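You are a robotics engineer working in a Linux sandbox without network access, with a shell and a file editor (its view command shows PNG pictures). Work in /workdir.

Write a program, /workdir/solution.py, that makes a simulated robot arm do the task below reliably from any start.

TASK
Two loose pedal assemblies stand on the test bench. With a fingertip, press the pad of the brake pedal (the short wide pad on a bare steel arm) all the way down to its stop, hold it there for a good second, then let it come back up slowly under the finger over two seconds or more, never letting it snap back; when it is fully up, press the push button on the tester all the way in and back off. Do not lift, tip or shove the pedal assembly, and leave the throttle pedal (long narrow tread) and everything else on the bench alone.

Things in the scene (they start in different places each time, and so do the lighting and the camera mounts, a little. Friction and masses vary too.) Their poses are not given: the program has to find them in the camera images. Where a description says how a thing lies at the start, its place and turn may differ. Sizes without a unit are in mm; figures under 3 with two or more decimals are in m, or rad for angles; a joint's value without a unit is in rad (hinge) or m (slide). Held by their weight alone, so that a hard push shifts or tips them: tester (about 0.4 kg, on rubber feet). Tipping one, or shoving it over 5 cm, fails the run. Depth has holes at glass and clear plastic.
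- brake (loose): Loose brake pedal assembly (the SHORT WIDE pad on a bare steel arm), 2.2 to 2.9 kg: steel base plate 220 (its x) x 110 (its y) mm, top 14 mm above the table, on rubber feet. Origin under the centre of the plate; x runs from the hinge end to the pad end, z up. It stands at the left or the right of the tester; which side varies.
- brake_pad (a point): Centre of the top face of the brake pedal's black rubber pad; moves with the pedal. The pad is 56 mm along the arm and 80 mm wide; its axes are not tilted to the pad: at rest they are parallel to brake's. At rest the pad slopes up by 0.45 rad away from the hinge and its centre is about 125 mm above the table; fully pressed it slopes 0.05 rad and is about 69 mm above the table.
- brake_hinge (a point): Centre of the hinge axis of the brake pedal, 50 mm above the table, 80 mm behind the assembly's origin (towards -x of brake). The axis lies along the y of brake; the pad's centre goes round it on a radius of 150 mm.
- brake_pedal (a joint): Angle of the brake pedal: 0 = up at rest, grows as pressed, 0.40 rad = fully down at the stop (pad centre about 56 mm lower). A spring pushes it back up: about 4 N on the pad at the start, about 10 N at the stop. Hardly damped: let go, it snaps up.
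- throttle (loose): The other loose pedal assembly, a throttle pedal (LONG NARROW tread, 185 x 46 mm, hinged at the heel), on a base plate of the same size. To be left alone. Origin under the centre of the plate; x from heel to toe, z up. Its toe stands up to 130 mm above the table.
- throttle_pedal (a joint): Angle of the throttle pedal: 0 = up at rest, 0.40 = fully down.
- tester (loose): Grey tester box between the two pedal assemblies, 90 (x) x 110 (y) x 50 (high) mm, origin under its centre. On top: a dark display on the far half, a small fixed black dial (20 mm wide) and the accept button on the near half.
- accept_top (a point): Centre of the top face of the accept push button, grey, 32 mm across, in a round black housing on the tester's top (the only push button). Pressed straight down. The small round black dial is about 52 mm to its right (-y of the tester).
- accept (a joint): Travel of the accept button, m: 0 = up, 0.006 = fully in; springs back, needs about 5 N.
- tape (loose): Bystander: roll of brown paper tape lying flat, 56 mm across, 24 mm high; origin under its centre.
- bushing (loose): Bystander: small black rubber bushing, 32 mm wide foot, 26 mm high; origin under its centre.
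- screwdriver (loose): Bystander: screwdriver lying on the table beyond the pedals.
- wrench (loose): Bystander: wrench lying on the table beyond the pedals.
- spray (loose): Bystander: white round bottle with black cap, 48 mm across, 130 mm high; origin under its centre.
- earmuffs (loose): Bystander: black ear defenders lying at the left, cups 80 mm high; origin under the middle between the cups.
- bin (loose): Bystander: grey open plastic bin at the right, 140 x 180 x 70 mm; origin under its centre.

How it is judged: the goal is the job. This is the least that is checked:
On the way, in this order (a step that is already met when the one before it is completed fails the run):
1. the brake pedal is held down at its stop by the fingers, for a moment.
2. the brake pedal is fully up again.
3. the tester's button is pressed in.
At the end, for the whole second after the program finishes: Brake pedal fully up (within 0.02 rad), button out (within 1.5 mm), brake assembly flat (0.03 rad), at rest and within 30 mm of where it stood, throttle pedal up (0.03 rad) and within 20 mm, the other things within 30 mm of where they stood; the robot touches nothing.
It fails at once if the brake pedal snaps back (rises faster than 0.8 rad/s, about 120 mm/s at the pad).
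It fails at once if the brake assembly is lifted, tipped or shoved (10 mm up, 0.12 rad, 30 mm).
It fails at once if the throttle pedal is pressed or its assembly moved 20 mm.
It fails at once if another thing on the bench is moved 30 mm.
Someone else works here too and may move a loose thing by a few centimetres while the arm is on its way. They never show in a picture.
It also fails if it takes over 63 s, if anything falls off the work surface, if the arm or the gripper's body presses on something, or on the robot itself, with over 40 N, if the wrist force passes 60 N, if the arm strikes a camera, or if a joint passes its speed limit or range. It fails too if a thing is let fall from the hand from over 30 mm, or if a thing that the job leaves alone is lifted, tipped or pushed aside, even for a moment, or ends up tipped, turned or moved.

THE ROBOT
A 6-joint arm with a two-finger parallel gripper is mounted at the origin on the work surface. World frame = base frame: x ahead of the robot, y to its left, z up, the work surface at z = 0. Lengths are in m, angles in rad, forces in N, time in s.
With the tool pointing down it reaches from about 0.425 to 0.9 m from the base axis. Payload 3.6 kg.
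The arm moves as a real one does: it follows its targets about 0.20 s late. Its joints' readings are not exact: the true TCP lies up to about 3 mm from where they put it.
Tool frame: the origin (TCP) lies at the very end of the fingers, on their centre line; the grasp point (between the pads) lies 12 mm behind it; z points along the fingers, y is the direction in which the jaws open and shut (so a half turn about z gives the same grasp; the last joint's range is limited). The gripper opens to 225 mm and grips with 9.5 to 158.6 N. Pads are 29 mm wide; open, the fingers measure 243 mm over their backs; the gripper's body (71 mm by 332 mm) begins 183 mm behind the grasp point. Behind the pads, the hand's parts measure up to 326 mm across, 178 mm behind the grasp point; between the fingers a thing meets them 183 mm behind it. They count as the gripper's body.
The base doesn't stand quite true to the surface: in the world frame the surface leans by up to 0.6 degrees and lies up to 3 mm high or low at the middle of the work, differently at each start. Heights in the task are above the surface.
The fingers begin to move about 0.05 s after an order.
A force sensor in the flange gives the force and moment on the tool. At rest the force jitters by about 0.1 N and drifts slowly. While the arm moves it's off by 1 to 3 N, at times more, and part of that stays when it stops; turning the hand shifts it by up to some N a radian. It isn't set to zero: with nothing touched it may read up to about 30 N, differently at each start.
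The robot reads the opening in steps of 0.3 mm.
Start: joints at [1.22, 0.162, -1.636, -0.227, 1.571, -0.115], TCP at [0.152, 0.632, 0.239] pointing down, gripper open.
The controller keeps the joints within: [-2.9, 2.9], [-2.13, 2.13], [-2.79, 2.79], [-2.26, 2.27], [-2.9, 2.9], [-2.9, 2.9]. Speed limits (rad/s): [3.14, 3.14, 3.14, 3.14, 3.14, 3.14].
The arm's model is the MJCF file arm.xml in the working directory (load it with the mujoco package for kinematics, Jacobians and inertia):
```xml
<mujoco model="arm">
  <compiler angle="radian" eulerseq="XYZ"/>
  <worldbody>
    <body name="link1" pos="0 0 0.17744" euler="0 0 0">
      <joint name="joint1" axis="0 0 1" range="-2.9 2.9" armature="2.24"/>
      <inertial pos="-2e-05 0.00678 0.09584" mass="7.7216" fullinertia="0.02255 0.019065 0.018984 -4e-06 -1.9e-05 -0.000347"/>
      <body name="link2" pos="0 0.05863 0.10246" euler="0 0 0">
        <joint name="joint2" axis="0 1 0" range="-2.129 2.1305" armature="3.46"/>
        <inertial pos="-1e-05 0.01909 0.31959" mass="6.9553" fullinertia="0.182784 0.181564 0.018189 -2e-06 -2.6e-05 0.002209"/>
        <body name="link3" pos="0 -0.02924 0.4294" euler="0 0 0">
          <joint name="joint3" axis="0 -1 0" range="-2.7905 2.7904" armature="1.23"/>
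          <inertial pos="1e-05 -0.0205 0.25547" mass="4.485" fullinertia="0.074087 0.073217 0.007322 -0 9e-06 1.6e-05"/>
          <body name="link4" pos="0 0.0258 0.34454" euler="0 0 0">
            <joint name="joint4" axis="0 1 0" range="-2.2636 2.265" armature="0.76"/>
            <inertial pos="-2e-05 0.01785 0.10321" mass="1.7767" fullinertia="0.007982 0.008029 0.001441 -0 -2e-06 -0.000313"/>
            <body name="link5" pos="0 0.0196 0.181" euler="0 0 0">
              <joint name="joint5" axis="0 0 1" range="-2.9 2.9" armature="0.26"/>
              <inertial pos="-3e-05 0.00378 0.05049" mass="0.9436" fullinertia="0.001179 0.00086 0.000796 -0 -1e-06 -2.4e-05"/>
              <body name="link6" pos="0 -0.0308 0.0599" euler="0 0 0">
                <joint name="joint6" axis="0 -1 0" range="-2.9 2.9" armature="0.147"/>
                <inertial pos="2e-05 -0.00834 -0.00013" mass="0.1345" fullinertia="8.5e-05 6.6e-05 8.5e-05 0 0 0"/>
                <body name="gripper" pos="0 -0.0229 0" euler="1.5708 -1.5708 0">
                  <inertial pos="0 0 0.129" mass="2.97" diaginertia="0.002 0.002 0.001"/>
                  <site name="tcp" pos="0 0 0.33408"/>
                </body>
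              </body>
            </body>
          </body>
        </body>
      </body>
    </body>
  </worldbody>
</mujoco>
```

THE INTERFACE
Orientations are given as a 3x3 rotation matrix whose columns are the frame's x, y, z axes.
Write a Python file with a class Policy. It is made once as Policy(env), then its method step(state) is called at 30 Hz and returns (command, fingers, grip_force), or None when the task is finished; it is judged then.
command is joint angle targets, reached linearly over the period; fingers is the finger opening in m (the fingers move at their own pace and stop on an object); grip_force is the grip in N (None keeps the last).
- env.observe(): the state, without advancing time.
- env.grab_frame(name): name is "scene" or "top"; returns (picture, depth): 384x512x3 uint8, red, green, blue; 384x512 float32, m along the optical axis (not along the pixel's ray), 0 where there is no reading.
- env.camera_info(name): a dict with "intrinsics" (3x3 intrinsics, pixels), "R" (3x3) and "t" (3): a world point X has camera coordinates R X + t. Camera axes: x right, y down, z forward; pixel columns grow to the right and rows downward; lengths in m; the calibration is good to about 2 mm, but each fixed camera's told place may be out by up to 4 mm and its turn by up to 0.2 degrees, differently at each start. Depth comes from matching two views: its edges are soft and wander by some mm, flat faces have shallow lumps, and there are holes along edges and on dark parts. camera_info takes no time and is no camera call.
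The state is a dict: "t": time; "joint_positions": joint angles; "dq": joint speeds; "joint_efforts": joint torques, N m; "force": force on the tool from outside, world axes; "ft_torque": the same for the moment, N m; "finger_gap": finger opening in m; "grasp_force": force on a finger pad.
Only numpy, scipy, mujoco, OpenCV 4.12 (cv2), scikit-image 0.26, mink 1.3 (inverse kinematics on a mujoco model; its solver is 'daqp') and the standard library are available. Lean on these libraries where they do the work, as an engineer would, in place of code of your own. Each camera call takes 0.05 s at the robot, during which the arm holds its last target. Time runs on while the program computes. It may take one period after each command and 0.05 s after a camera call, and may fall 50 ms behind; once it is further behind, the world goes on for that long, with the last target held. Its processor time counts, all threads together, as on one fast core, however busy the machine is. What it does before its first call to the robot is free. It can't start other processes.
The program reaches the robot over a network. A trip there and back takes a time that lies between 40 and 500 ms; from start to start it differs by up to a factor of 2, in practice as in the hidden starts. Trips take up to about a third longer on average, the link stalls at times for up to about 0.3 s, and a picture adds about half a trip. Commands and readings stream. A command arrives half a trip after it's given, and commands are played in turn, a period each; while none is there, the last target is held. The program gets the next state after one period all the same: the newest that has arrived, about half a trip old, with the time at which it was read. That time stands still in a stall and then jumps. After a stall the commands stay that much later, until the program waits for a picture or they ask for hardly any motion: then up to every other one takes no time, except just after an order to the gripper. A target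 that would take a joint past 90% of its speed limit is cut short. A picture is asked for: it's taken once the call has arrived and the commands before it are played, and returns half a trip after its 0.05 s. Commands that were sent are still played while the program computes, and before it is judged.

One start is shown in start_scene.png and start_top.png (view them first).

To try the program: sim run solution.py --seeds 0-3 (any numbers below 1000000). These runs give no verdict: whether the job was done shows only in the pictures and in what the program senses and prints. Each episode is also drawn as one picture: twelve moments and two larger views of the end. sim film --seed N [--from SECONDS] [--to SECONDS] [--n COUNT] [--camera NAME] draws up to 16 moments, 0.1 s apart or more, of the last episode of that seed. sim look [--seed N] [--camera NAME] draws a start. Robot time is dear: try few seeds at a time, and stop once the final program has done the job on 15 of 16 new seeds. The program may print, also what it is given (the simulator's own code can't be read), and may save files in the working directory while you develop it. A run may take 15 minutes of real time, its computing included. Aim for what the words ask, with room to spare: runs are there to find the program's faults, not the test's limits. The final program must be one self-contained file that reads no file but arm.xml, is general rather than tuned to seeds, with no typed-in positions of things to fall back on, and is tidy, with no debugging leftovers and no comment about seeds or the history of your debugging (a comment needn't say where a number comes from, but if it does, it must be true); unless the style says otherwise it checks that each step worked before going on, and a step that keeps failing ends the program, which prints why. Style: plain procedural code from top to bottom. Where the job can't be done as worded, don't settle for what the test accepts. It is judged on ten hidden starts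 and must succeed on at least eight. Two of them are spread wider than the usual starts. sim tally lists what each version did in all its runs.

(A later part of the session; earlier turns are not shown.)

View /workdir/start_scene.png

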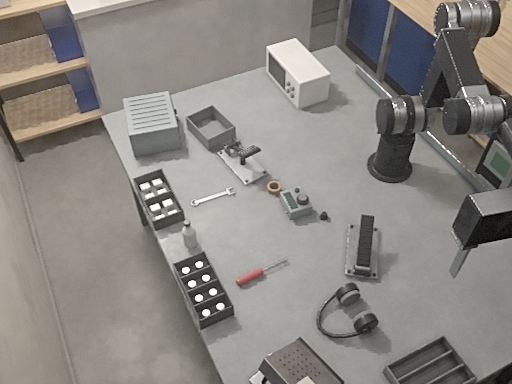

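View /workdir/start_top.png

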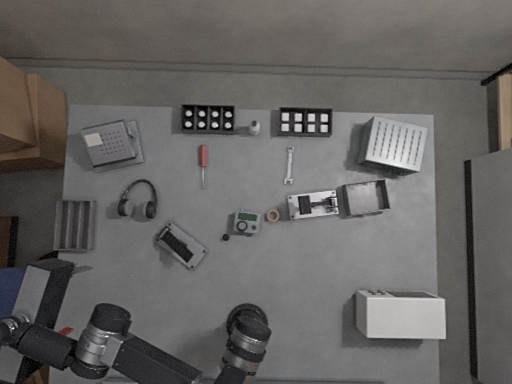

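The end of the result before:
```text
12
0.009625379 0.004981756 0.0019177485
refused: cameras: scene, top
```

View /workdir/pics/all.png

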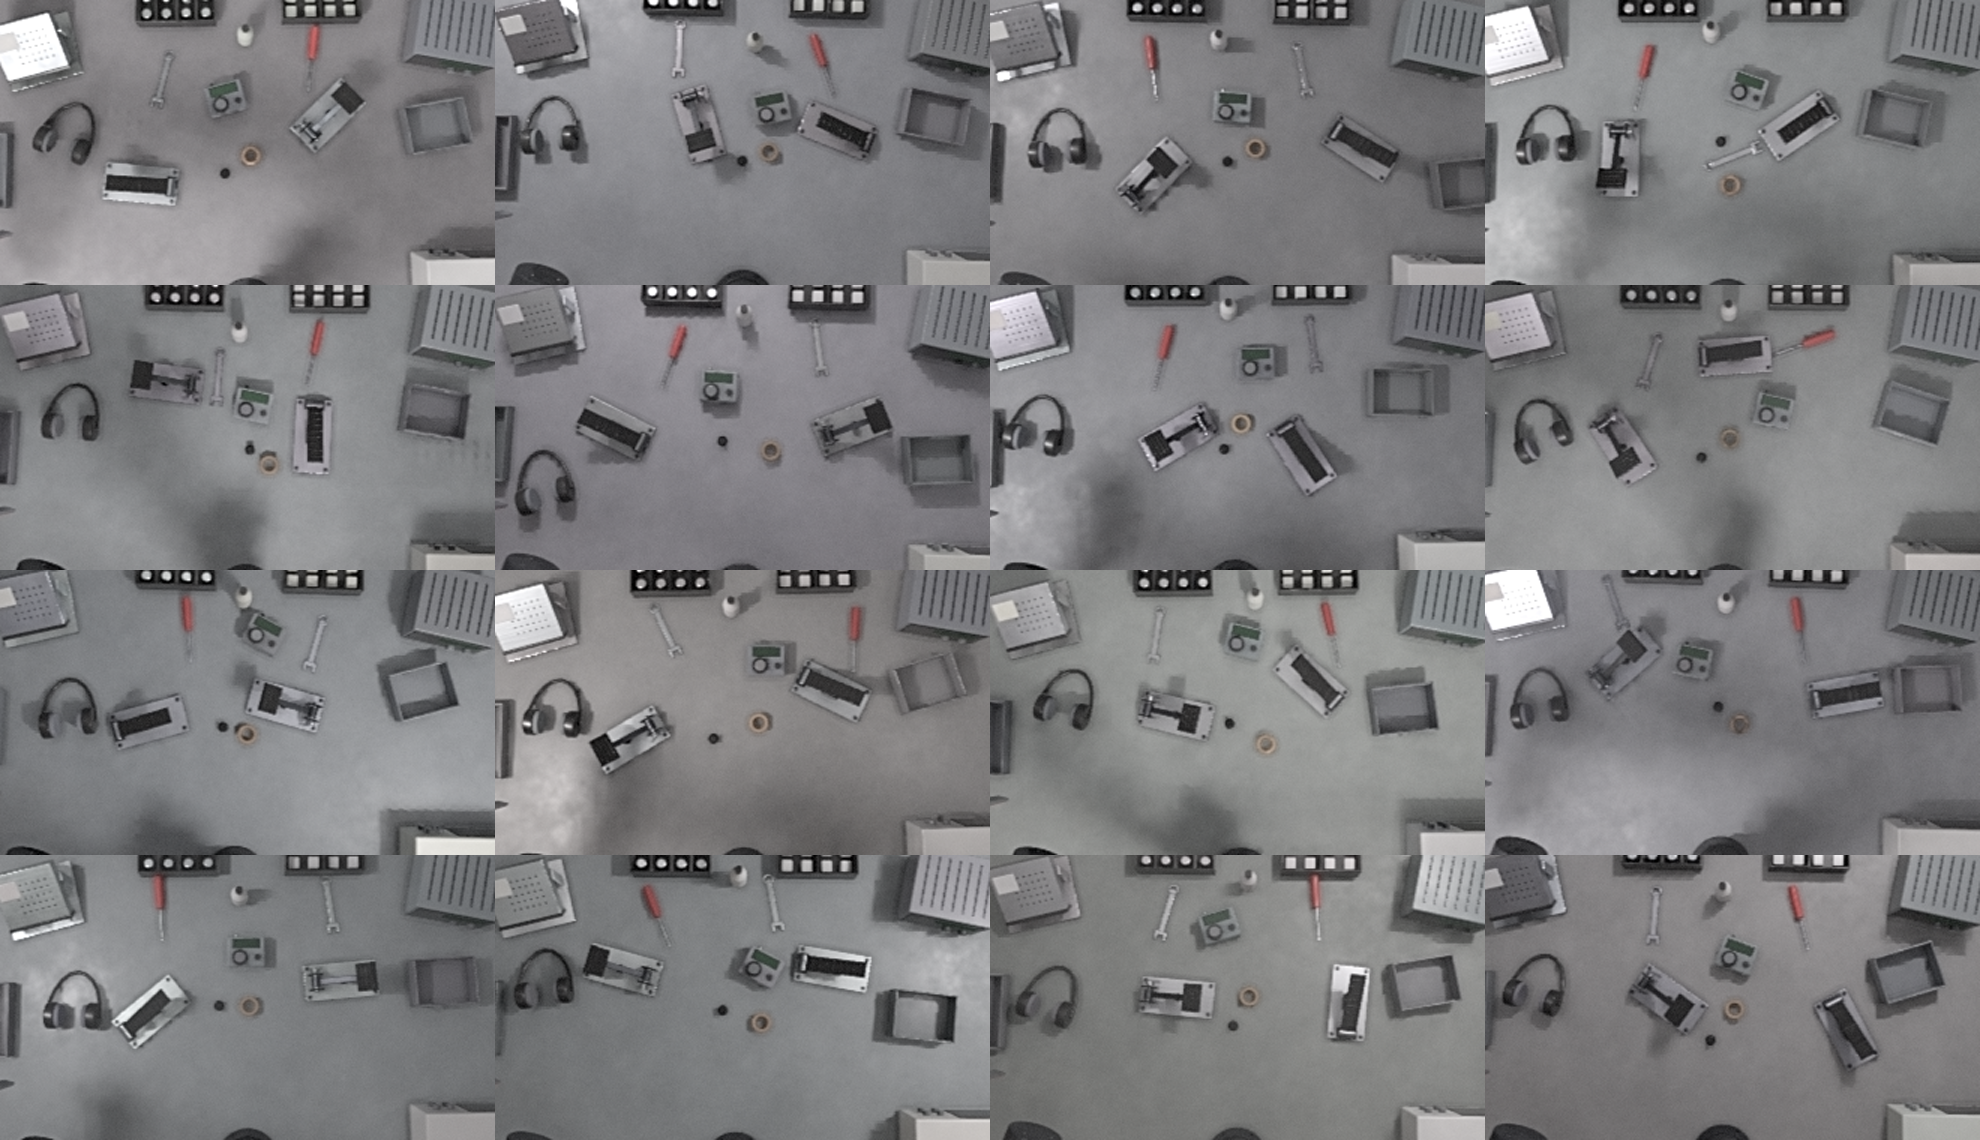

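```bash
cd /workdir; cat > proto.py <<'E'
import pickle,numpy as np,cv2,glob,time
from scipy import ndimage as ni
CELL=.004; X0,X1,Y0,Y1=.15,1.0,-.7,.7
def cloud(info,dep):
    K,R,t=info['intrinsics'],info['R'],info['t']
    v,u=np.mgrid[:384,:512]
    P=np.stack([(u-K[0,2])/K[0,0]*dep,(v-K[1,2])/K[1,1]*dep,dep],-1)
    return ((P-t)@R)[dep>0]
def plane(P):
    Q=P[(P[:,0]>.25)&(P[:,0]<.85)&(abs(P[:,1])<.5)][::5]
    A=np.c_[Q[:,:2],np.ones(len(Q))]; c=np.zeros(3)
    for tol in (.03,.015,.01,.01):
        k=abs(Q[:,2]-A@c)<tol; c=np.linalg.lstsq(A[k],Q[k,2],rcond=None)[0]
    return c
def hmap(P):
    n=(int((X1-X0)/CELL),int((Y1-Y0)/CELL))
    i=np.round((P[:,0]-X0)/CELL).astype(int); j=np.round((P[:,1]-Y0)/CELL).astype(int)
    k=(i>=0)&(i<n[0])&(j>=0)&(j<n[1])&(P[:,2]<.2)
    H=np.full(n,-1,np.float32); np.maximum.at(H,(i[k],j[k]),P[k,2]); return H
def brake_h(x,y):
    h=np.where((abs(x)<.11)&(abs(y)<.055),.014,0.)
    h=np.where((abs(x+.08)<.018)&(abs(y)<.03),.055,h)
    h=np.where((x>-.08)&(x<.03)&(abs(y)<.008),.055+(x+.08)*.48,h)
    h=np.where((abs(x-.05)<.0252)&(abs(y)<.04),.125+(x-.05)*.483,h)
    return h,(abs(x)<.115)&(abs(y)<.06)
def tester_h(x,y):
    h=np.where((abs(x)<.045)&(abs(y)<.055),.05,0.)
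    h=np.where(np.hypot(x+.018,y-.02)<.02,.068,h)
    return h,(abs(x)<.06)&(abs(y)<.07)
def search(H,f,yaws,r):
    W=(H>-.5).astype(np.float32); H=H*W
    g=np.arange(-r,r+1)*CELL; X,Y=np.meshgrid(g,g,indexing='ij'); best=[]
    for a in yaws:
        h,m=f(X*np.cos(a)+Y*np.sin(a),-X*np.sin(a)+Y*np.cos(a)); m=m.astype(np.float32); h=h.astype(np.float32)*m
        cc=lambda A,B:cv2.matchTemplate(A,B,cv2.TM_CCORR)
        n=cc(W,m); S=(cc(H*H,m)-2*cc(H,h)+cc(W,h*h))/np.maximum(n,1)
        S[cc(W,h)<.45*h.sum()]=1
        i,j=np.unravel_index(S.argmin(),S.shape)
        best.append((S[i,j]**.5,X0+(i+r)*CELL,Y0+(j+r)*CELL,a))
    return min(best)
if __name__=='__main__':
  out=[]
  for f in sorted(glob.glob('data/cap*.pkl')):
    d=pickle.load(open(f,'rb')); o={}
    for c in ('top','scene'):
        P=np.vstack([cloud(d[c+'_info'],x[1]) for x in d[c][:2]]); pl=plane(P); P[:,2]-=P[:,:2]@pl[:2]+pl[2]
        H=hmap(P); t=time.time()
        b=search(H,brake_h,np.radians(np.arange(0,360,6)),33); te=search(H,tester_h,np.radians(np.arange(-90,90,6)),24)
        print(f[-6:-4],c[:3],np.round([pl[0]*57.3,pl[1]*57.3,1e3*(pl[2]+.55*pl[0])],2),np.round(b,3),np.round(te,3),round(time.time()-t,2))
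        o[c]=(pl,b,te)
    out.append(o)
  pickle.dump(out,open('data/coarse.p','wb'))
E
python proto.py
```

```text
00 top [-0.55  0.21 -1.88] [ 0.018  0.566 -0.252  5.445] [0.012 0.618 0.06  0.209] 0.33
00 sce [-0.4   0.01 -7.36] [0.029 0.322 0.348 0.   ] [0.017 0.626 0.064 0.209] 0.35
01 top [0.64 0.07 0.89] [0.018 0.514 0.14  3.456] [ 0.011  0.57  -0.076  0.209] 0.33
01 sce [ 0.71  0.04 -0.75] [0.023 0.518 0.136 3.456] [ 0.017  0.574 -0.068  0.105] 0.35
02 top [ 0.2   0.4  -1.47] [0.018 0.39  0.228 5.55 ] [0.011 0.594 0.    0.   ] 0.34
02 sce [ 0.17  0.61 -9.18] [0.027 0.382 0.224 5.55 ] [ 0.015  0.586  0.004 -0.105] 0.34
03 top [0.1  0.38 7.47] [0.017 0.438 0.312 3.142] [ 0.012  0.642 -0.06  -0.314] 0.34
03 sce [-0.28  0.53  0.34] [0.026 0.422 0.304 3.037] [ 0.018  0.63  -0.06  -0.314] 0.36
04 top [-0.31 -0.15  4.85] [0.018 0.626 0.252 1.466] [ 0.011  0.554 -0.016 -0.209] 0.37
04 sce [-0.46 -0.04  0.95] [0.026 0.622 0.248 1.466] [ 0.015  0.558 -0.012 -0.105] 0.36
05 top [0.44 0.45 3.53] [ 0.017  0.502 -0.324  5.027] [0.011 0.602 0.08  0.   ] 0.35
05 sce [0.12 0.56 6.58] [0.031 0.434 0.436 5.864] [ 0.016  0.602  0.088 -0.105] 0.35
06 top [-0.01  0.43  0.99] [0.018 0.45  0.164 2.094] [ 0.012  0.666 -0.068  0.   ] 0.35
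06 sce [-0.16  0.38  0.05] [0.025 0.454 0.156 2.094] [ 0.017  0.67  -0.068  0.   ] 0.36
07 top [-0.42 -0.08 -2.71] [0.018 0.426 0.308 3.77 ] [ 0.012  0.542 -0.144 -0.209] 0.36
07 sce [-0.34  0.04  8.85] [0.028 0.438 0.3   3.77 ] [ 0.016  0.55  -0.128 -0.209] 0.36
08 top [-0.12  0.04 -9.09] [ 0.017  0.51  -0.14   1.257] [ 0.012  0.722 -0.068 -0.419] 0.35
08 sce [-0.05 -0.27  3.6 ] [0.032 0.438 0.272 4.817] [ 0.017  0.726 -0.06  -0.419] 0.34
09 top [-0.39 -0.25  1.88] [0.02  0.418 0.336 2.094] [ 0.013  0.646 -0.084  0.   ] 0.35
09 sce [-0.36 -0.06  2.42] [0.025 0.414 0.332 2.094] [ 0.016  0.642 -0.072  0.   ] 0.34
10 top [ 0.08 -0.32  1.66] [0.018 0.474 0.192 4.503] [ 0.013  0.698 -0.016 -0.314] 0.33
10 sce [ 0.22 -0.1  -9.27] [0.028 0.47  0.184 4.503] [ 0.017  0.698 -0.02  -0.209] 0.34
11 top [-0.33  0.36 -0.85] [0.02  0.61  0.304 5.445] [ 0.013  0.61   0.1   -0.105] 0.33
11 sce [-0.14  0.17 -2.79] [0.026 0.606 0.304 5.445] [ 0.018  0.614  0.104 -0.209] 0.33
12 top [-0.22  0.14  0.19] [ 0.02   0.53  -0.296  4.817] [ 0.012  0.614 -0.004  0.   ] 0.33
12 sce [-0.09  0.13  2.25] [ 0.03   0.526 -0.288  4.712] [ 0.016  0.614 -0.004  0.105] 0.33
13 top [ 0.47 -0.21  1.45] [0.021 0.57  0.348 1.257] [ 0.011  0.574 -0.072 -0.419] 0.34
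13 sce [ 0.45 -0.21  3.78] [0.027 0.566 0.34  1.361] [ 0.016  0.59  -0.064 -0.314] 0.34
14 top [-0.05  0.47  4.03] [0.016 0.47  0.184 4.608] [0.013 0.682 0.064 0.314] 0.35
14 sce [ 0.15  0.67 -5.44] [0.026 0.466 0.18  4.608] [0.017 0.686 0.068 0.314] 0.36
15 top [ 0.24 -0.28 -3.4 ] [0.015 0.45  0.176 4.084] [ 0.014  0.582 -0.028 -0.314] 0.36
15 sce [ 0.18 -0.1   0.35] [0.028 0.458 0.176 4.084] [ 0.016  0.594 -0.016 -0.314] 0.34
```

```bash
cd /workdir; cat > avg.py <<'E'
from proto import *
co=pickle.load(open('data/coarse.p','rb'))
def sample(info,img,X):
    p=(X@info['R'].T+info['t'])@info['intrinsics'].T
    return cv2.remap(img,(p[...,0]/p[...,2]).astype('f'),(p[...,1]/p[...,2]).astype('f'),cv2.INTER_CUBIC)
def rect(info,img,pose,zf,r,n):
    g=np.linspace(r,-r,n); x,y=np.meshgrid(g,g,indexing='ij'); a=pose[2]
    X=np.stack([pose[0]+x*np.cos(a)-y*np.sin(a),pose[1]+x*np.sin(a)+y*np.cos(a),zf(x,y)],-1)
    return sample(info,img,X)
T=[];B=[];HB=[];HT=[]
for f,o in zip(sorted(glob.glob('data/cap*.pkl')),co):
    d=pickle.load(open(f,'rb'))
    for c in ('top','scene'):
        im=d[c][0][0][...,::-1].copy()
        T.append(rect(d[c+'_info'],im,o['top'][2][1:],lambda x,y:0*x+.06,.08,240))
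        b=np.array(o['top'][1][1:]); b[:2]+=.05*np.array([np.cos(b[2]),np.sin(b[2])])
        B.append(rect(d[c+'_info'],im,b,lambda x,y:.125+.483*x,.08,240))
    P=np.vstack([cloud(d['top_info'],x[1]) for x in d['top'][:2]]); pl=o['top'][0]; P[:,2]-=P[:,:2]@pl[:2]+pl[2]
    for L,p in ((HB,o['top'][1][1:]),(HT,o['top'][2][1:])):
        a=p[2]; Q=P.copy(); Q[:,:2]=(P[:,:2]-p[:2])@np.array([[np.cos(a),-np.sin(a)],[np.sin(a),np.cos(a)]]); L.append(Q[(abs(Q[:,:2])<.13).all(1)])
for n,L in (('T',T),('B',B)): cv2.imwrite(f'pics/{n}.png',np.vstack([np.hstack(L[i:i+8]) for i in range(0,32,8)]))
from scipy.stats import binned_statistic_2d as bs
np.set_printoptions(linewidth=250)
for L,rx in ((HB,.12),(HT,.064)):
    Q=np.vstack(L); print(np.nan_to_num(bs(Q[:,0],Q[:,1],Q[:,2]*1e3,'median',bins=[np.arange(-rx-.004,rx+.005,.008),np.arange(-.068,.069,.008)])[0]).astype(int))
E
python avg.py
```

View /workdir/pics/T.png

View /workdir/pics/B.png

```text
[[ -1   2   2   3   4   3   2   2   2   4   3   3   3   3   2   0   0]
 [  0   4   8  10  12  13  12   8   9  11  13  14  11  10   6   3   0]
 [  1   7  13  15  21  25  21  18  20  22  28  27  20  16  12   5   1]
 [  2   6  14  17  29  41  43  41  41  41  45  47  38  28  13   6   1]
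 [  1   7  13  20  36  50  56  56  57  56  55  55  51  36  15   5   1]
 [  1   7  13  19  37  53  56  58  58  56  56  56  52  37  15   5   0]
 [  0   6  12  18  27  42  48  54  53  48  44  46  38  27  15   4   0]
 [  1   7  11  16  21  30  34  47  50  40  29  26  20  18  12   6   0]
 [  1   5  11  14  17  18  26  47  53  38  20  16  14  14  12   5   0]
 [  0   4  11  12  14  15  23  45  56  42  19  14  14  13  11   5   0]
 [  0   4  12  14  13  16  22  50  60  42  18  14  13  12  12   5   1]
 [  0   5  11  14  15  15  23  51  65  47  18  14  14  13  12   6   1]
 [  1   6  12  14  15  17  23  52  69  51  19  14  12  13  12   7   2]
 [  1   7  13  15  14  18  25  61  71  57  18  14  13  13  12   7   1]
 [  2   6  12  15  14  16  25  60  75  60  20  13  13  13  12   7   2]
 [  1   8  13  14  15  16  27  64  78  63  23  14  14  13  11   6   2]
 [  2   7  14  15  18  18  30  67  81  66  27  15  16  13  11   6   1]
 [  1   5  14  18  15  20  39  81  88  78  25  16  17  15  12   6   1]
 [  1   6  13  20  49  78  90 102 105  95  88  84  64  16  12   4   0]
 [  1   6  22  45 101 112 117 119 119 116 115 112  95  40  13   5  -1]
 [  2   8  20  88 116 122 123 123 123 123 123 121 115  79  16   6   0]
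 [  1   9  25  92 120 127 127 127 127 126 126 125 121  94  17   6   1]
 [  2   9  24 106 124 130 131 131 131 130 130 129 122  99  17   6   2]
 [  2  11  23 103 126 131 132 132 132 131 130 131 126  93  20   8   3]
 [  2   9  21  28 111 124 119 118 119 116 118 117 111  45  17   8   2]
 [  0   8  14  17  19  28  33  34  30  27  31  31  25  25  14   8   2]
 [  1   8  13  17  14  13  15  13  13  14  16  14  15  15  14   7   1]
 [  1   4  13  15  13  12  12  12  13  11  13  13  13  14  13   6   0]
 [  0   2   8   9   8  10   9   8   8  12  11  11   9   8   7   2   0]
 [  0   0   3   4   3   2   3   3   4   4   3   3   3   4   0   0  -1]
 [  0   0   0   0   0   0   0   0   0   0   0   0   0   0   0   0  -1]]
[[-1 -3 -1 -2 -2 -1  0  0  0  0  0  0  0  0  0 -1 -1]
 [-1  0  0  0  0  0  0  1  1  0  1  2  1  0  0 -1 -1]
 [ 0  4 12 14 13 16 13 12 12 13 13 15 11 14  8  4  0]
 [ 0 15 35 42 42 42 43 41 44 49 48 49 46 44 36 19  3]
 [ 1 25 44 49 51 50 50 51 56 63 65 64 60 53 45 26  4]
 [ 4 25 46 55 55 52 51 55 62 67 70 69 65 56 49 25  4]
 [ 3 21 47 54 56 53 51 55 63 70 70 70 65 56 48 27  7]
 [ 5 22 46 52 53 52 51 54 61 66 69 67 61 54 45 27  7]
 [ 4 25 43 49 51 50 49 52 56 60 62 62 56 52 44 23  5]
 [ 4 24 45 50 49 50 51 51 51 54 56 54 51 50 42 19  4]
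 [ 3 24 44 50 51 50 51 51 50 51 51 51 50 49 42 18  5]
 [ 5 24 45 51 51 52 52 51 51 50 50 49 50 50 43 18  3]
 [ 4 25 43 49 50 50 51 51 51 49 48 49 49 47 42 19  4]
 [ 4 22 36 43 44 42 43 45 44 43 45 44 43 43 37 14  3]
 [ 2 11 25 27 25 24 28 28 26 24 26 28 28 27 23 11  1]
 [ 0  4  8 10  9  8  8  9  8  6  7 11 14  8  6  3  0]
 [ 0  2  1  0  1  1  1  0  1  0  1  2  3  1  1  0  0]]
```

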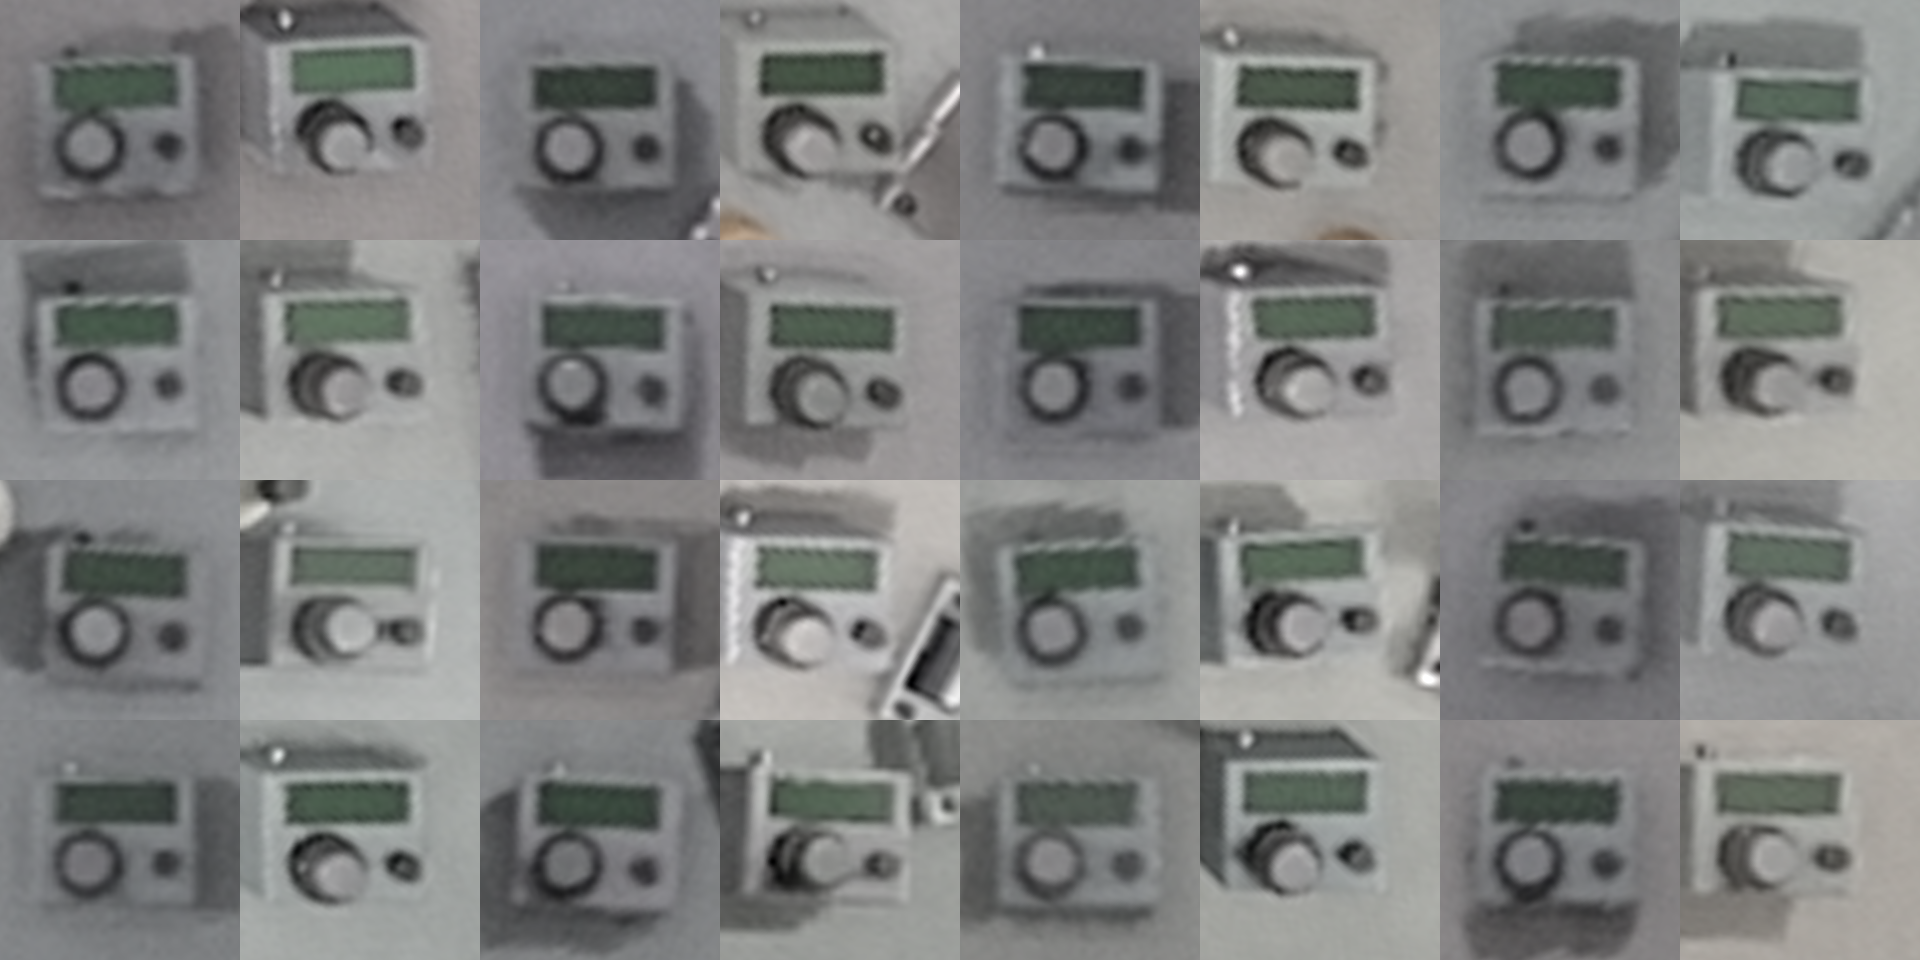

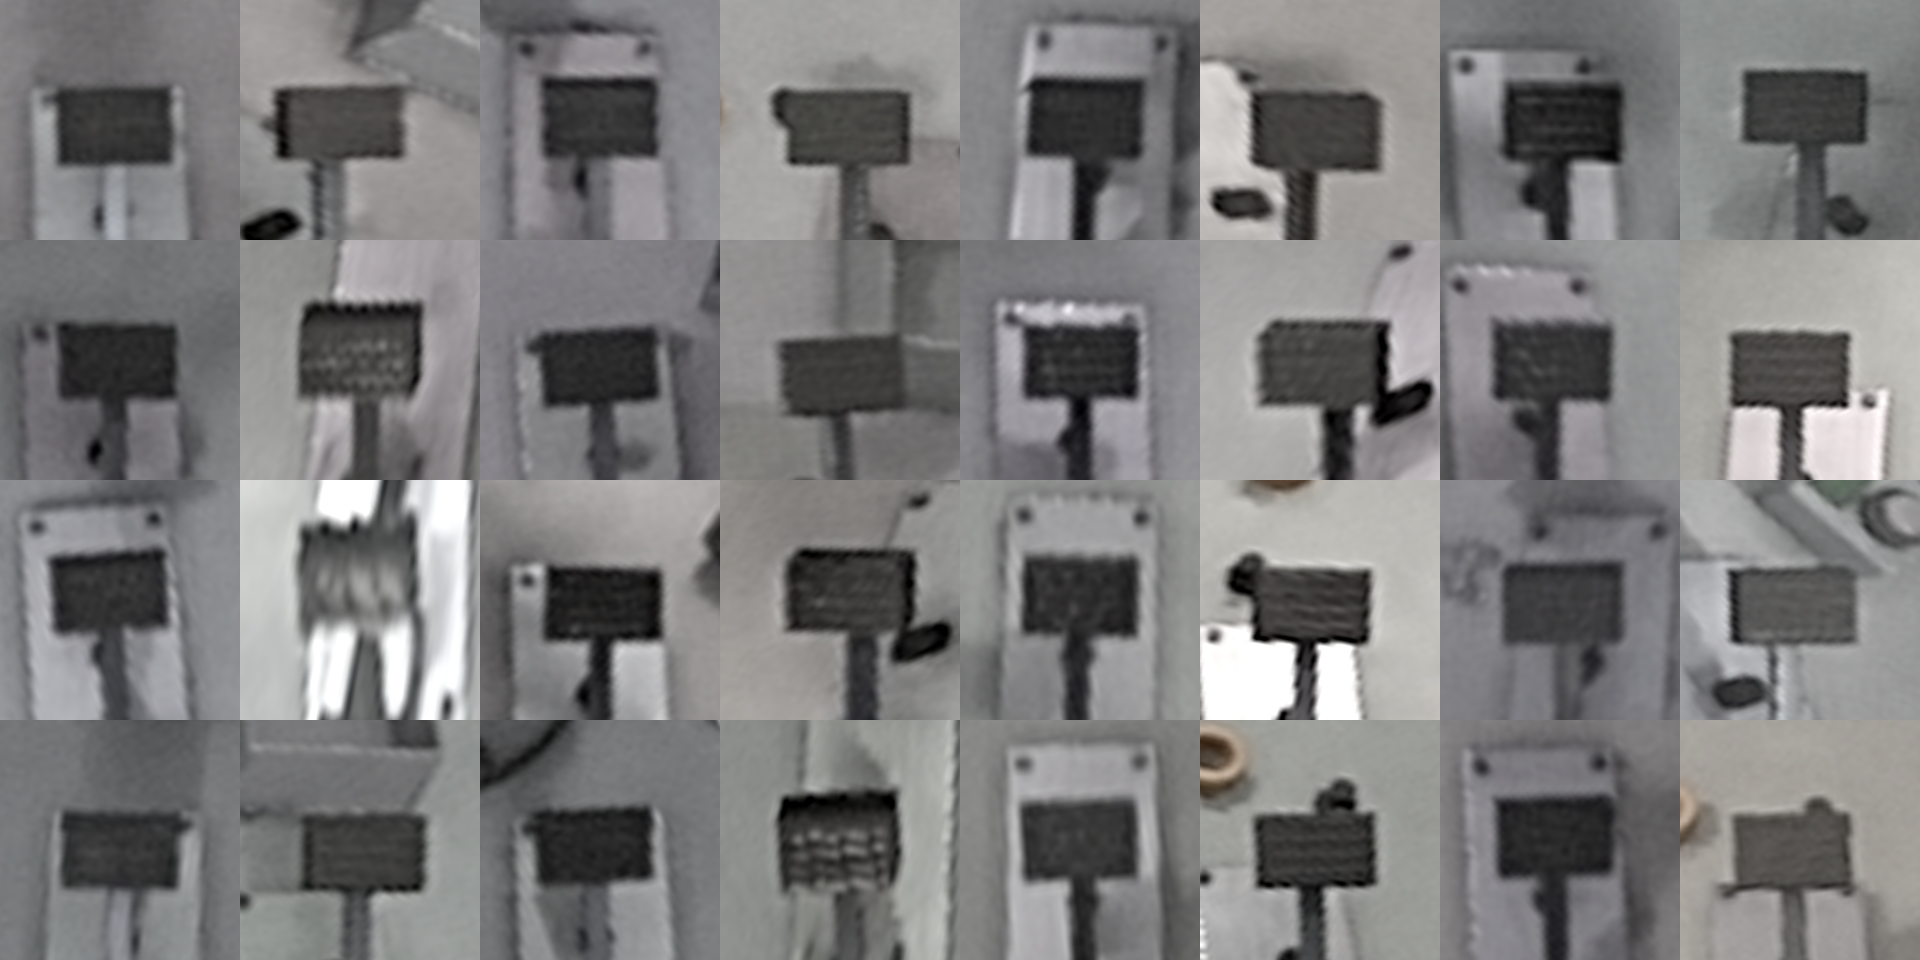

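```bash
cd /workdir; cat > solution.py <<'E'
"""Press the brake pedal to its stop, let it up slowly, then press the tester's button.

Both things are found in the top camera: roughly from their shape in the depth picture, then
finely from their outlines in the colour picture. From just above each one, the scene camera
checks that nobody has moved it. The stops are found by feel.

The job is written as generators that yield one joint target per control period.
A pose on the bench is (x, y, yaw).
"""
import cv2
import mink
import mujoco
import numpy as np
from scipy import ndimage

DT = 1 / 30
UP = np.array([0.0, 0.0, 1.0])
ATTEMPTS = 3

# Brake, in its own frame.
HINGE = np.array([-0.080, 0.0, 0.050])
PAD_RADIUS = 0.150
PAD_REST_ANGLE = np.arcsin((0.125 - HINGE[2]) / PAD_RADIUS)
PAD_SLOPE = 0.45
PAD_CENTRE = HINGE + PAD_RADIUS * np.array([np.cos(PAD_REST_ANGLE), 0.0, np.sin(PAD_REST_ANGLE)])
PEDAL_TRAVEL = 0.40

# Tester, in its own frame.
BUTTON_TOP = np.array([-0.019, 0.020, 0.070])
BUTTON_TRAVEL = 0.006

# Half sizes of the shut fingertips along the tool's x and y.
TIP_HALF = (0.0145, 0.009)
GRIP_FORCE = 40.0

# Motion.
TRAVEL_HEIGHT = 0.22
HOVER = 0.050
HEIGHT_DOUBT = 0.011
PEDAL_SPEED = 0.020
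RELEASE_SPEED = 0.014
CREEP_SPEED = 0.002
FORCE_LIMIT = 25.0

# Height map of the bench.
CELL = 0.004
MAP_CORNER = np.array([0.12, -0.72])
MAP_SHAPE = (230, 360)
MOVED = 0.006

MODEL = mujoco.MjModel.from_xml_path("arm.xml")


class StepFailed(Exception):
    """A step did not do what it should have."""


# ---------------------------------------------------------------- what the things look like

def turn(yaw):
    c, s = np.cos(yaw), np.sin(yaw)
    return np.array([[c, -s, 0.0], [s, c, 0.0], [0.0, 0.0, 1.0]])


def to_world(pose, points):
    return points @ turn(pose[2]).T + [pose[0], pose[1], 0.0]


def brake_heights(x, y):
    """Height of the brake assembly seen from above, and where that height is to be compared."""
    slope = np.tan(PAD_SLOPE)
    h = np.where((abs(x) < 0.110) & (abs(y) < 0.055), 0.014, 0.0)
    h = np.where((abs(x - HINGE[0]) < 0.018) & (abs(y) < 0.040), 0.055, h)
    h = np.where((x > HINGE[0]) & (x < 0.030) & (abs(y) < 0.011), 0.055 + 0.3 * (x - HINGE[0]), h)
    along = x - PAD_CENTRE[0]
    h = np.where((abs(along) < 0.026) & (abs(y) < 0.041), PAD_CENTRE[2] + slope * along, h)
    return h, (abs(x) < 0.115) & (abs(y) < 0.060)


def tester_heights(x, y):
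    """Height of the tester seen from above, and where that height is to be compared."""
    h = np.where((abs(x) < 0.045) & (abs(y) < 0.055), 0.050, 0.0)
    h = np.where(np.hypot(x - BUTTON_TOP[0], y - BUTTON_TOP[1]) < 0.019, BUTTON_TOP[2], h)
    return h, (abs(x) < 0.060) & (abs(y) < 0.070)


def rectangle(centre, half_x, half_y, slope=0.0):
    """Points round a rectangle that slopes up along x."""
    s, one = np.linspace(-0.85, 0.85, 10), np.ones(10)
    x = half_x * np.r_[one, -one, s, s]
    y = half_y * np.r_[s, s, one, -one]
    return centre + np.c_[x * np.cos(slope), y, x * np.sin(slope)]


def circle(centre, radius, count):
    a = np.linspace(0, 2 * np.pi, count, endpoint=False)
    return centre + radius * np.c_[np.cos(a), np.sin(a), np.zeros(count)]


def brake_outline():
    """Pairs of points (dark, light) on either side of the pad's edge."""
    return (rectangle(PAD_CENTRE, 0.024, 0.036, PAD_SLOPE),
            rectangle(PAD_CENTRE, 0.033, 0.045, PAD_SLOPE))


def tester_outline():
    """Pairs of points (dark, light) across the edges of the display, the housing and the dial."""
    display = np.array([0.021, 0.0, 0.051])
    housing = np.array([BUTTON_TOP[0], BUTTON_TOP[1], 0.058])
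    dial = housing - [0.0, 0.052, 0.0]
    dark = [rectangle(display, 0.011, 0.038), circle(housing, 0.019, 16),
            circle(housing, 0.019, 16), circle(dial, 0.006, 8)]
    light = [rectangle(display, 0.018, 0.045), circle(housing, 0.027, 16),
             circle(BUTTON_TOP, 0.011, 16), circle(dial, 0.014, 8)]
    return np.vstack(dark), np.vstack(light)


BRAKE = {"name": "brake", "heights": brake_heights, "outline": brake_outline(),
         "target": PAD_CENTRE, "size": 0.132, "max_misfit": 0.028}
TESTER = {"name": "tester", "heights": tester_heights, "outline": tester_outline(),
          "target": BUTTON_TOP, "size": 0.096, "max_misfit": 0.020}


# ---------------------------------------------------------------- vision

def take_view(env, camera):
    """Two frames of a camera: their mean log brightness and their depth points in the world."""
    info = env.camera_info(camera)
    frames = [env.grab_frame(camera) for _ in range(2)]
    grey = np.mean([cv2.cvtColor(picture, cv2.COLOR_RGB2GRAY) for picture, _ in frames], axis=0)
    points = []
    for _, depth in frames:
        v, u = np.nonzero(depth)
        rays = np.c_[u, v, np.ones(len(u))] @ np.linalg.inv(info["intrinsics"]).T
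        points.append((rays * depth[v, u, None] - info["t"]) @ info["R"])
    return {"info": info, "shade": np.log(grey + 10.0), "points": np.vstack(points)}


def height_map(points):
    """Heights above the bench on a grid; NaN where nothing was seen."""
    cells = np.round((points[:, :2] - MAP_CORNER) / CELL).astype(int)
    keep = (cells >= 0).all(1) & (cells < MAP_SHAPE).all(1) & (abs(points[:, 2]) < TRAVEL_HEIGHT)
    points, cells = points[keep], cells[keep]
    basis = np.c_[points[:, :2], np.ones(len(points))]
    above = points[:, 2]
    for band in (0.030, 0.015, 0.010):
        flat = abs(above) < band
        above = points[:, 2] - basis @ np.linalg.lstsq(basis[flat], points[flat, 2], rcond=None)[0]
    heights = np.full(MAP_SHAPE, np.nan, np.float32)
    np.fmax.at(heights, tuple(cells.T), above)
    return heights


def match_shape(heights, thing):
    """The pose at which the thing's shape best fits the height map, and the rms misfit."""
    def correlate(image, template):
        return cv2.matchTemplate(image, template.astype(np.float32), cv2.TM_CCORR)

    seen = np.isfinite(heights).astype(np.float32)
    heights = np.nan_to_num(heights)
    r = int(thing["size"] / CELL)
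    x, y = np.mgrid[-r:r + 1, -r:r + 1] * CELL
    best_pose, best_misfit = None, np.inf
    for yaw in np.radians(np.arange(-180, 180, 8)):
        c, s = np.cos(yaw), np.sin(yaw)
        h, mask = thing["heights"](c * x + s * y, c * y - s * x)
        h = h * mask
        error = correlate(heights ** 2, mask) - 2 * correlate(heights, h) + correlate(seen, h ** 2)
        error /= np.maximum(correlate(seen, mask), 1.0)
        error[correlate(seen, h) < 0.4 * h.sum()] = np.inf
        cell = np.unravel_index(error.argmin(), error.shape)
        if np.sqrt(error[cell]) < best_misfit:
            best_pose = np.r_[MAP_CORNER + (np.array(cell) + r) * CELL, yaw]
            best_misfit = np.sqrt(error[cell])
    return best_pose, best_misfit


def shade_at(view, points):
    info = view["info"]
    p = (points @ info["R"].T + info["t"]) @ info["intrinsics"].T
    return ndimage.map_coordinates(view["shade"], [p[..., 1] / p[..., 2], p[..., 0] / p[..., 2]],
                                   order=1, mode="nearest")


def match_outline(view, thing, pose, reach, yaw_reach):
    """The pose near the given one at which the outline best fits, and its contrast (0 to 1)."""
    dark, light = thing["outline"]
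    for span, step, yaw_span in ((reach, 0.003, yaw_reach), (0.003, 0.001, 0.04)):
        n = round(span / step)
        shifts = np.mgrid[-n:n + 1, -n:n + 1, 0:1].reshape(3, -1).T * step
        target = to_world(pose, thing["target"])
        best = -np.inf
        for yaw in pose[2] + np.linspace(-yaw_span, yaw_span, 7):
            origins = (target - turn(yaw) @ thing["target"] + shifts)[:, None]
            contrast = (shade_at(view, origins + light @ turn(yaw).T)
                        - shade_at(view, origins + dark @ turn(yaw).T))
            scores = np.tanh(contrast / 0.4).mean(1)
            if scores.max() > best:
                best, pose = scores.max(), np.r_[origins[scores.argmax(), 0, :2], yaw]
    return pose, best


def target_shift(thing, pose, other):
    return np.linalg.norm(to_world(pose, thing["target"]) - to_world(other, thing["target"]))


def locate(top, scene, thing):
    """Where the thing is, and where the scene camera, with its own errors, sees it."""
    pose, misfit = match_shape(height_map(top["points"]), thing)
    if misfit > thing["max_misfit"]:
        raise StepFailed(f"nothing on the bench has the shape of the {thing['name']}")
    pose, contrast = match_outline(top, thing, pose, 0.012, 0.15)
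    if contrast < 0.4:
        raise StepFailed(f"the outline of the {thing['name']} is not where its shape is")
    scene_pose, scene_contrast = match_outline(scene, thing, pose, 0.021, 0.06)
    return {"pose": pose, "scene_pose": scene_pose, "scene_contrast": scene_contrast}
E
cat > tv.py <<'E'
import pickle,glob,time,numpy as np,cv2
from solution import *
class Env:
    def __init__(s,d): s.d=d; s.i=0
    def camera_info(s,c): return s.d[c+'_info']
    def grab_frame(s,c): s.i+=1; return s.d[c][s.i%2]
np.set_printoptions(precision=3,suppress=True,linewidth=200)
for f in sorted(glob.glob('data/cap*.pkl')):
    e=Env(pickle.load(open(f,'rb'))); top=take_view(e,'top'); sc=take_view(e,'scene')
    for th in (BRAKE,TESTER):
        t=time.process_time()
        p0,m=match_shape(height_map(top['points']),th); p,c=match_outline(top,th,p0,.012,.15); s,c2=match_outline(sc,th,p,.021,.06)
        t=time.process_time()-t
        s2,c3=match_outline(sc,th,s,.06,.2)
        w=lambda q:to_world(q,th['target'])[:2]
        print(f[-6:-4],th['name'][:3],w(p),'r %.3f mis %.3f c %.2f %.2f'%(np.hypot(*w(p)),m,c,c2),'fine',np.round((w(p)-w(p0))*1e3),round(p[2]-p0[2],2),'scene',np.round((w(s)-w(p))*1e3),round(s[2]-p[2],2),'wide',round(target_shift(th,s,s2)*1e3),round(t,2))
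E
python tv.py | sort -k2,2 -s
cat > reach.py <<'E'
import mink,mujoco,numpy as np
M=mujoco.MjModel.from_xml_path('arm.xml'); c=mink.Configuration(M); q=np.array([1.22, 0.162, -1.636, -0.227, 1.571, -0.115]); c.update(q)
print(c.get_transform_frame_to_world('tcp','site').as_matrix().round(3))
T=mink.FrameTask('tcp','site',1,1,lm_damping=1e-3); R=c.get_transform_frame_to_world('tcp','site').rotation()
for z in (.065,.22):
  c.update(q)
  for r in (.6,.5,.45,.42,.38,.34,.3,.6,.8,.85,.9,.95):
    T.set_target(mink.SE3.from_rotation_and_translation(R,np.array([.2,.98,0])*r+[0,0,z]))
    for i in range(50): c.integrate_inplace(mink.solve_ik(c,[T],1,'daqp',1e-6),1)
    print(z,r,c.q.round(2),np.linalg.norm(T.compute_error(c)).round(4))
E
python reach.py
```

```text
00 bra [ 0.6   -0.283] r 0.663 mis 0.019 c 0.94 0.88 fine [1. 8.] 0.09 scene [9. 5.] -0.03 wide 0 0.55
01 bra [0.465 0.124] r 0.481 mis 0.018 c 0.94 0.84 fine [ 1. -2.] 0.05 scene [8. 7.] 0.1 wide 1 0.54
02 bra [0.427 0.19 ] r 0.467 mis 0.018 c 0.90 0.90 fine [-1. -3.] -0.01 scene [-1. 13.] 0.0 wide 0 0.56
03 bra [0.39  0.313] r 0.500 mis 0.015 c 0.95 0.93 fine [ 0. -3.] -0.04 scene [-12.   1.] 0.03 wide 0 0.55
04 bra [0.63  0.301] r 0.698 mis 0.018 c 0.94 0.76 fine [ 1. -1.] 0.0 scene [ 1. 11.] 0.04 wide 0 0.56
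05 bra [ 0.517 -0.365] r 0.633 mis 0.016 c 0.96 0.86 fine [-2.  9.] 0.0 scene [-3.  9.] -0.03 wide 0 0.57
06 bra [0.426 0.207] r 0.474 mis 0.016 c 0.92 0.79 fine [ 0. -2.] 0.14 scene [3. 2.] -0.04 wide 0 0.58
07 bra [0.389 0.276] r 0.476 mis 0.017 c 0.92 0.95 fine [ 3. -6.] 0.06 scene [10.  4.] -0.05 wide 0 0.54
08 bra [ 0.52  -0.086] r 0.527 mis 0.016 c 0.95 0.65 fine [0. 6.] 0.04 scene [ 7. 10.] -0.01 wide 0 0.57
09 bra [0.397 0.378] r 0.548 mis 0.018 c 0.98 0.85 fine [ 3. -3.] 0.04 scene [-4. 10.] 0.08 wide 1 0.56
10 bra [0.464 0.143] r 0.485 mis 0.017 c 0.93 0.81 fine [ 3. -2.] 0.04 scene [8. 6.] 0.09 wide 0 0.56
11 bra [0.641 0.267] r 0.694 mis 0.018 c 0.86 0.88 fine [-3. -2.] -0.06 scene [4. 7.] -0.01 wide 0 0.56
12 bra [ 0.533 -0.338] r 0.631 mis 0.018 c 0.94 0.93 fine [0. 8.] -0.01 scene [1. 6.] 0.03 wide 0 0.55
13 bra [0.58  0.392] r 0.700 mis 0.019 c 0.97 0.86 fine [ 0. -4.] -0.01 scene [5. 9.] -0.01 wide 0 0.55
14 bra [0.465 0.135] r 0.484 mis 0.015 c 0.93 0.89 fine [-1.  1.] -0.09 scene [ 8. 12.] 0.04 wide 0 0.58
15 bra [0.423 0.133] r 0.443 mis 0.014 c 0.93 0.82 fine [-1. -2.] -0.01 scene [ 9. 10.] -0.03 wide 0 0.56
00 tes [0.596 0.076] r 0.601 mis 0.012 c 0.74 0.70 fine [-1.  0.] 0.06 scene [7. 0.] -0.03 wide 0 0.17
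01 tes [ 0.547 -0.059] r 0.550 mis 0.012 c 0.85 0.81 fine [-2.  1.] 0.02 scene [4. 7.] -0.03 wide 0 0.17
02 tes [0.576 0.018] r 0.577 mis 0.012 c 0.85 0.82 fine [2. 1.] 0.05 scene [-4. 12.] -0.01 wide 0 0.17
03 tes [ 0.633 -0.036] r 0.634 mis 0.012 c 0.80 0.71 fine [0. 3.] 0.02 scene [-13.  -1.] -0.01 wide 0 0.19
04 tes [0.542 0.007] r 0.542 mis 0.012 c 0.80 0.68 fine [ 4. -1.] 0.04 scene [0. 1.] -0.01 wide 0 0.18
05 tes [0.584 0.098] r 0.593 mis 0.012 c 0.78 0.75 fine [ 2. -3.] 0.08 scene [-3.  3.] -0.05 wide 0 0.17
06 tes [ 0.648 -0.05 ] r 0.650 mis 0.012 c 0.76 0.73 fine [ 4. -1.] -0.02 scene [ 4. -0.] -0.05 wide 0 0.18
07 tes [ 0.528 -0.118] r 0.541 mis 0.012 c 0.70 0.71 fine [2. 2.] 0.03 scene [6. 3.] -0.02 wide 0 0.17
08 tes [ 0.709 -0.044] r 0.710 mis 0.012 c 0.76 0.62 fine [0. 3.] -0.09 scene [5. 1.] -0.01 wide 0 0.18
09 tes [ 0.628 -0.062] r 0.631 mis 0.013 c 0.82 0.72 fine [2. 1.] 0.05 scene [-4.  9.] -0.03 wide 0 0.18
10 tes [0.685 0.008] r 0.685 mis 0.013 c 0.75 0.72 fine [ 0. -1.] 0.11 scene [6. 3.] -0.03 wide 0 0.19
11 tes [0.598 0.122] r 0.610 mis 0.012 c 0.72 0.68 fine [ 4. -2.] 0.04 scene [2. 4.] 0.01 wide 0 0.17
12 tes [0.598 0.017] r 0.599 mis 0.012 c 0.78 0.81 fine [4. 0.] 0.1 scene [-3.  0.] -0.02 wide 0 0.17
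13 tes [ 0.569 -0.045] r 0.570 mis 0.012 c 0.82 0.71 fine [0. 0.] 0.02 scene [ 2. -1.] -0.01 wide 0 0.17
14 tes [0.661 0.079] r 0.666 mis 0.012 c 0.66 0.75 fine [2. 3.] -0.02 scene [1. 5.] -0.01 wide 0 0.19
15 tes [ 0.575 -0.004] r 0.575 mis 0.013 c 0.81 0.70 fine [ 2. -1.] 0.04 scene [6. 7.] -0.03 wide 0 0.18
[[ 0.234  0.972 -0.     0.152]
 [ 0.972 -0.234 -0.     0.632]
 [-0.    -0.    -1.     0.238]
 [ 0.     0.     0.     1.   ]]
0.065 0.6 [ 1.24  0.26 -2.09 -0.78  1.57 -0.09] 0.0
0.065 0.5 [ 1.22  0.05 -2.35 -0.84  1.57 -0.12] 0.0
0.065 0.45 [ 1.2  -0.07 -2.47 -0.84  1.57 -0.13] 0.0
0.065 0.42 [ 1.19 -0.15 -2.54 -0.82  1.57 -0.14] 0.0
0.065 0.38 [ 1.17 -0.27 -2.62 -0.77  1.57 -0.16] 0.0
0.065 0.34 [ 1.15 -0.42 -2.68 -0.69  1.57 -0.19] 0.0
0.065 0.3 [ 1.12 -0.6  -2.73 -0.55  1.57 -0.22] 0.0
0.065 0.6 [ 1.24  0.26 -2.09 -0.78  1.57 -0.09] 0.0
0.065 0.8 [ 1.28  0.64 -1.45 -0.52  1.57 -0.06] 0.0
0.065 0.85 [ 1.28  0.75 -1.25 -0.42  1.57 -0.05] 0.0
0.065 0.9 [ 1.29  0.87 -1.01 -0.31  1.57 -0.05] 0.0
0.065 0.95 [ 1.29  1.02 -0.7  -0.15  1.57 -0.04] 0.0
0.22 0.6 [ 1.24  0.06 -1.81 -0.3   1.57 -0.09] 0.0
0.22 0.5 [ 1.22 -0.18 -2.03 -0.28  1.57 -0.12] 0.0
0.22 0.45 [ 1.2  -0.31 -2.12 -0.24  1.57 -0.13] 0.0
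0.22 0.42 [ 1.19 -0.39 -2.17 -0.2   1.57 -0.14] 0.0
0.22 0.38 [ 1.17 -0.51 -2.22 -0.14  1.57 -0.16] 0.0
0.22 0.34 [ 1.15 -0.63 -2.26 -0.05  1.57 -0.19] 0.0
0.22 0.3 [ 1.12 -0.76 -2.28  0.04  1.57 -0.22] 0.0
0.22 0.6 [ 1.24  0.06 -1.81 -0.3   1.57 -0.09] 0.0
0.22 0.8 [ 1.28  0.52 -1.18 -0.13  1.57 -0.06] 0.0
0.22 0.85 [ 1.28  0.66 -0.95 -0.04  1.57 -0.05] 0.0
0.22 0.9 [ 1.29  0.82 -0.65  0.1   1.57 -0.05] 0.0
0.22 0.95 [ 1.29  1.21  0.16  0.52  1.57 -0.04] 0.0073
```

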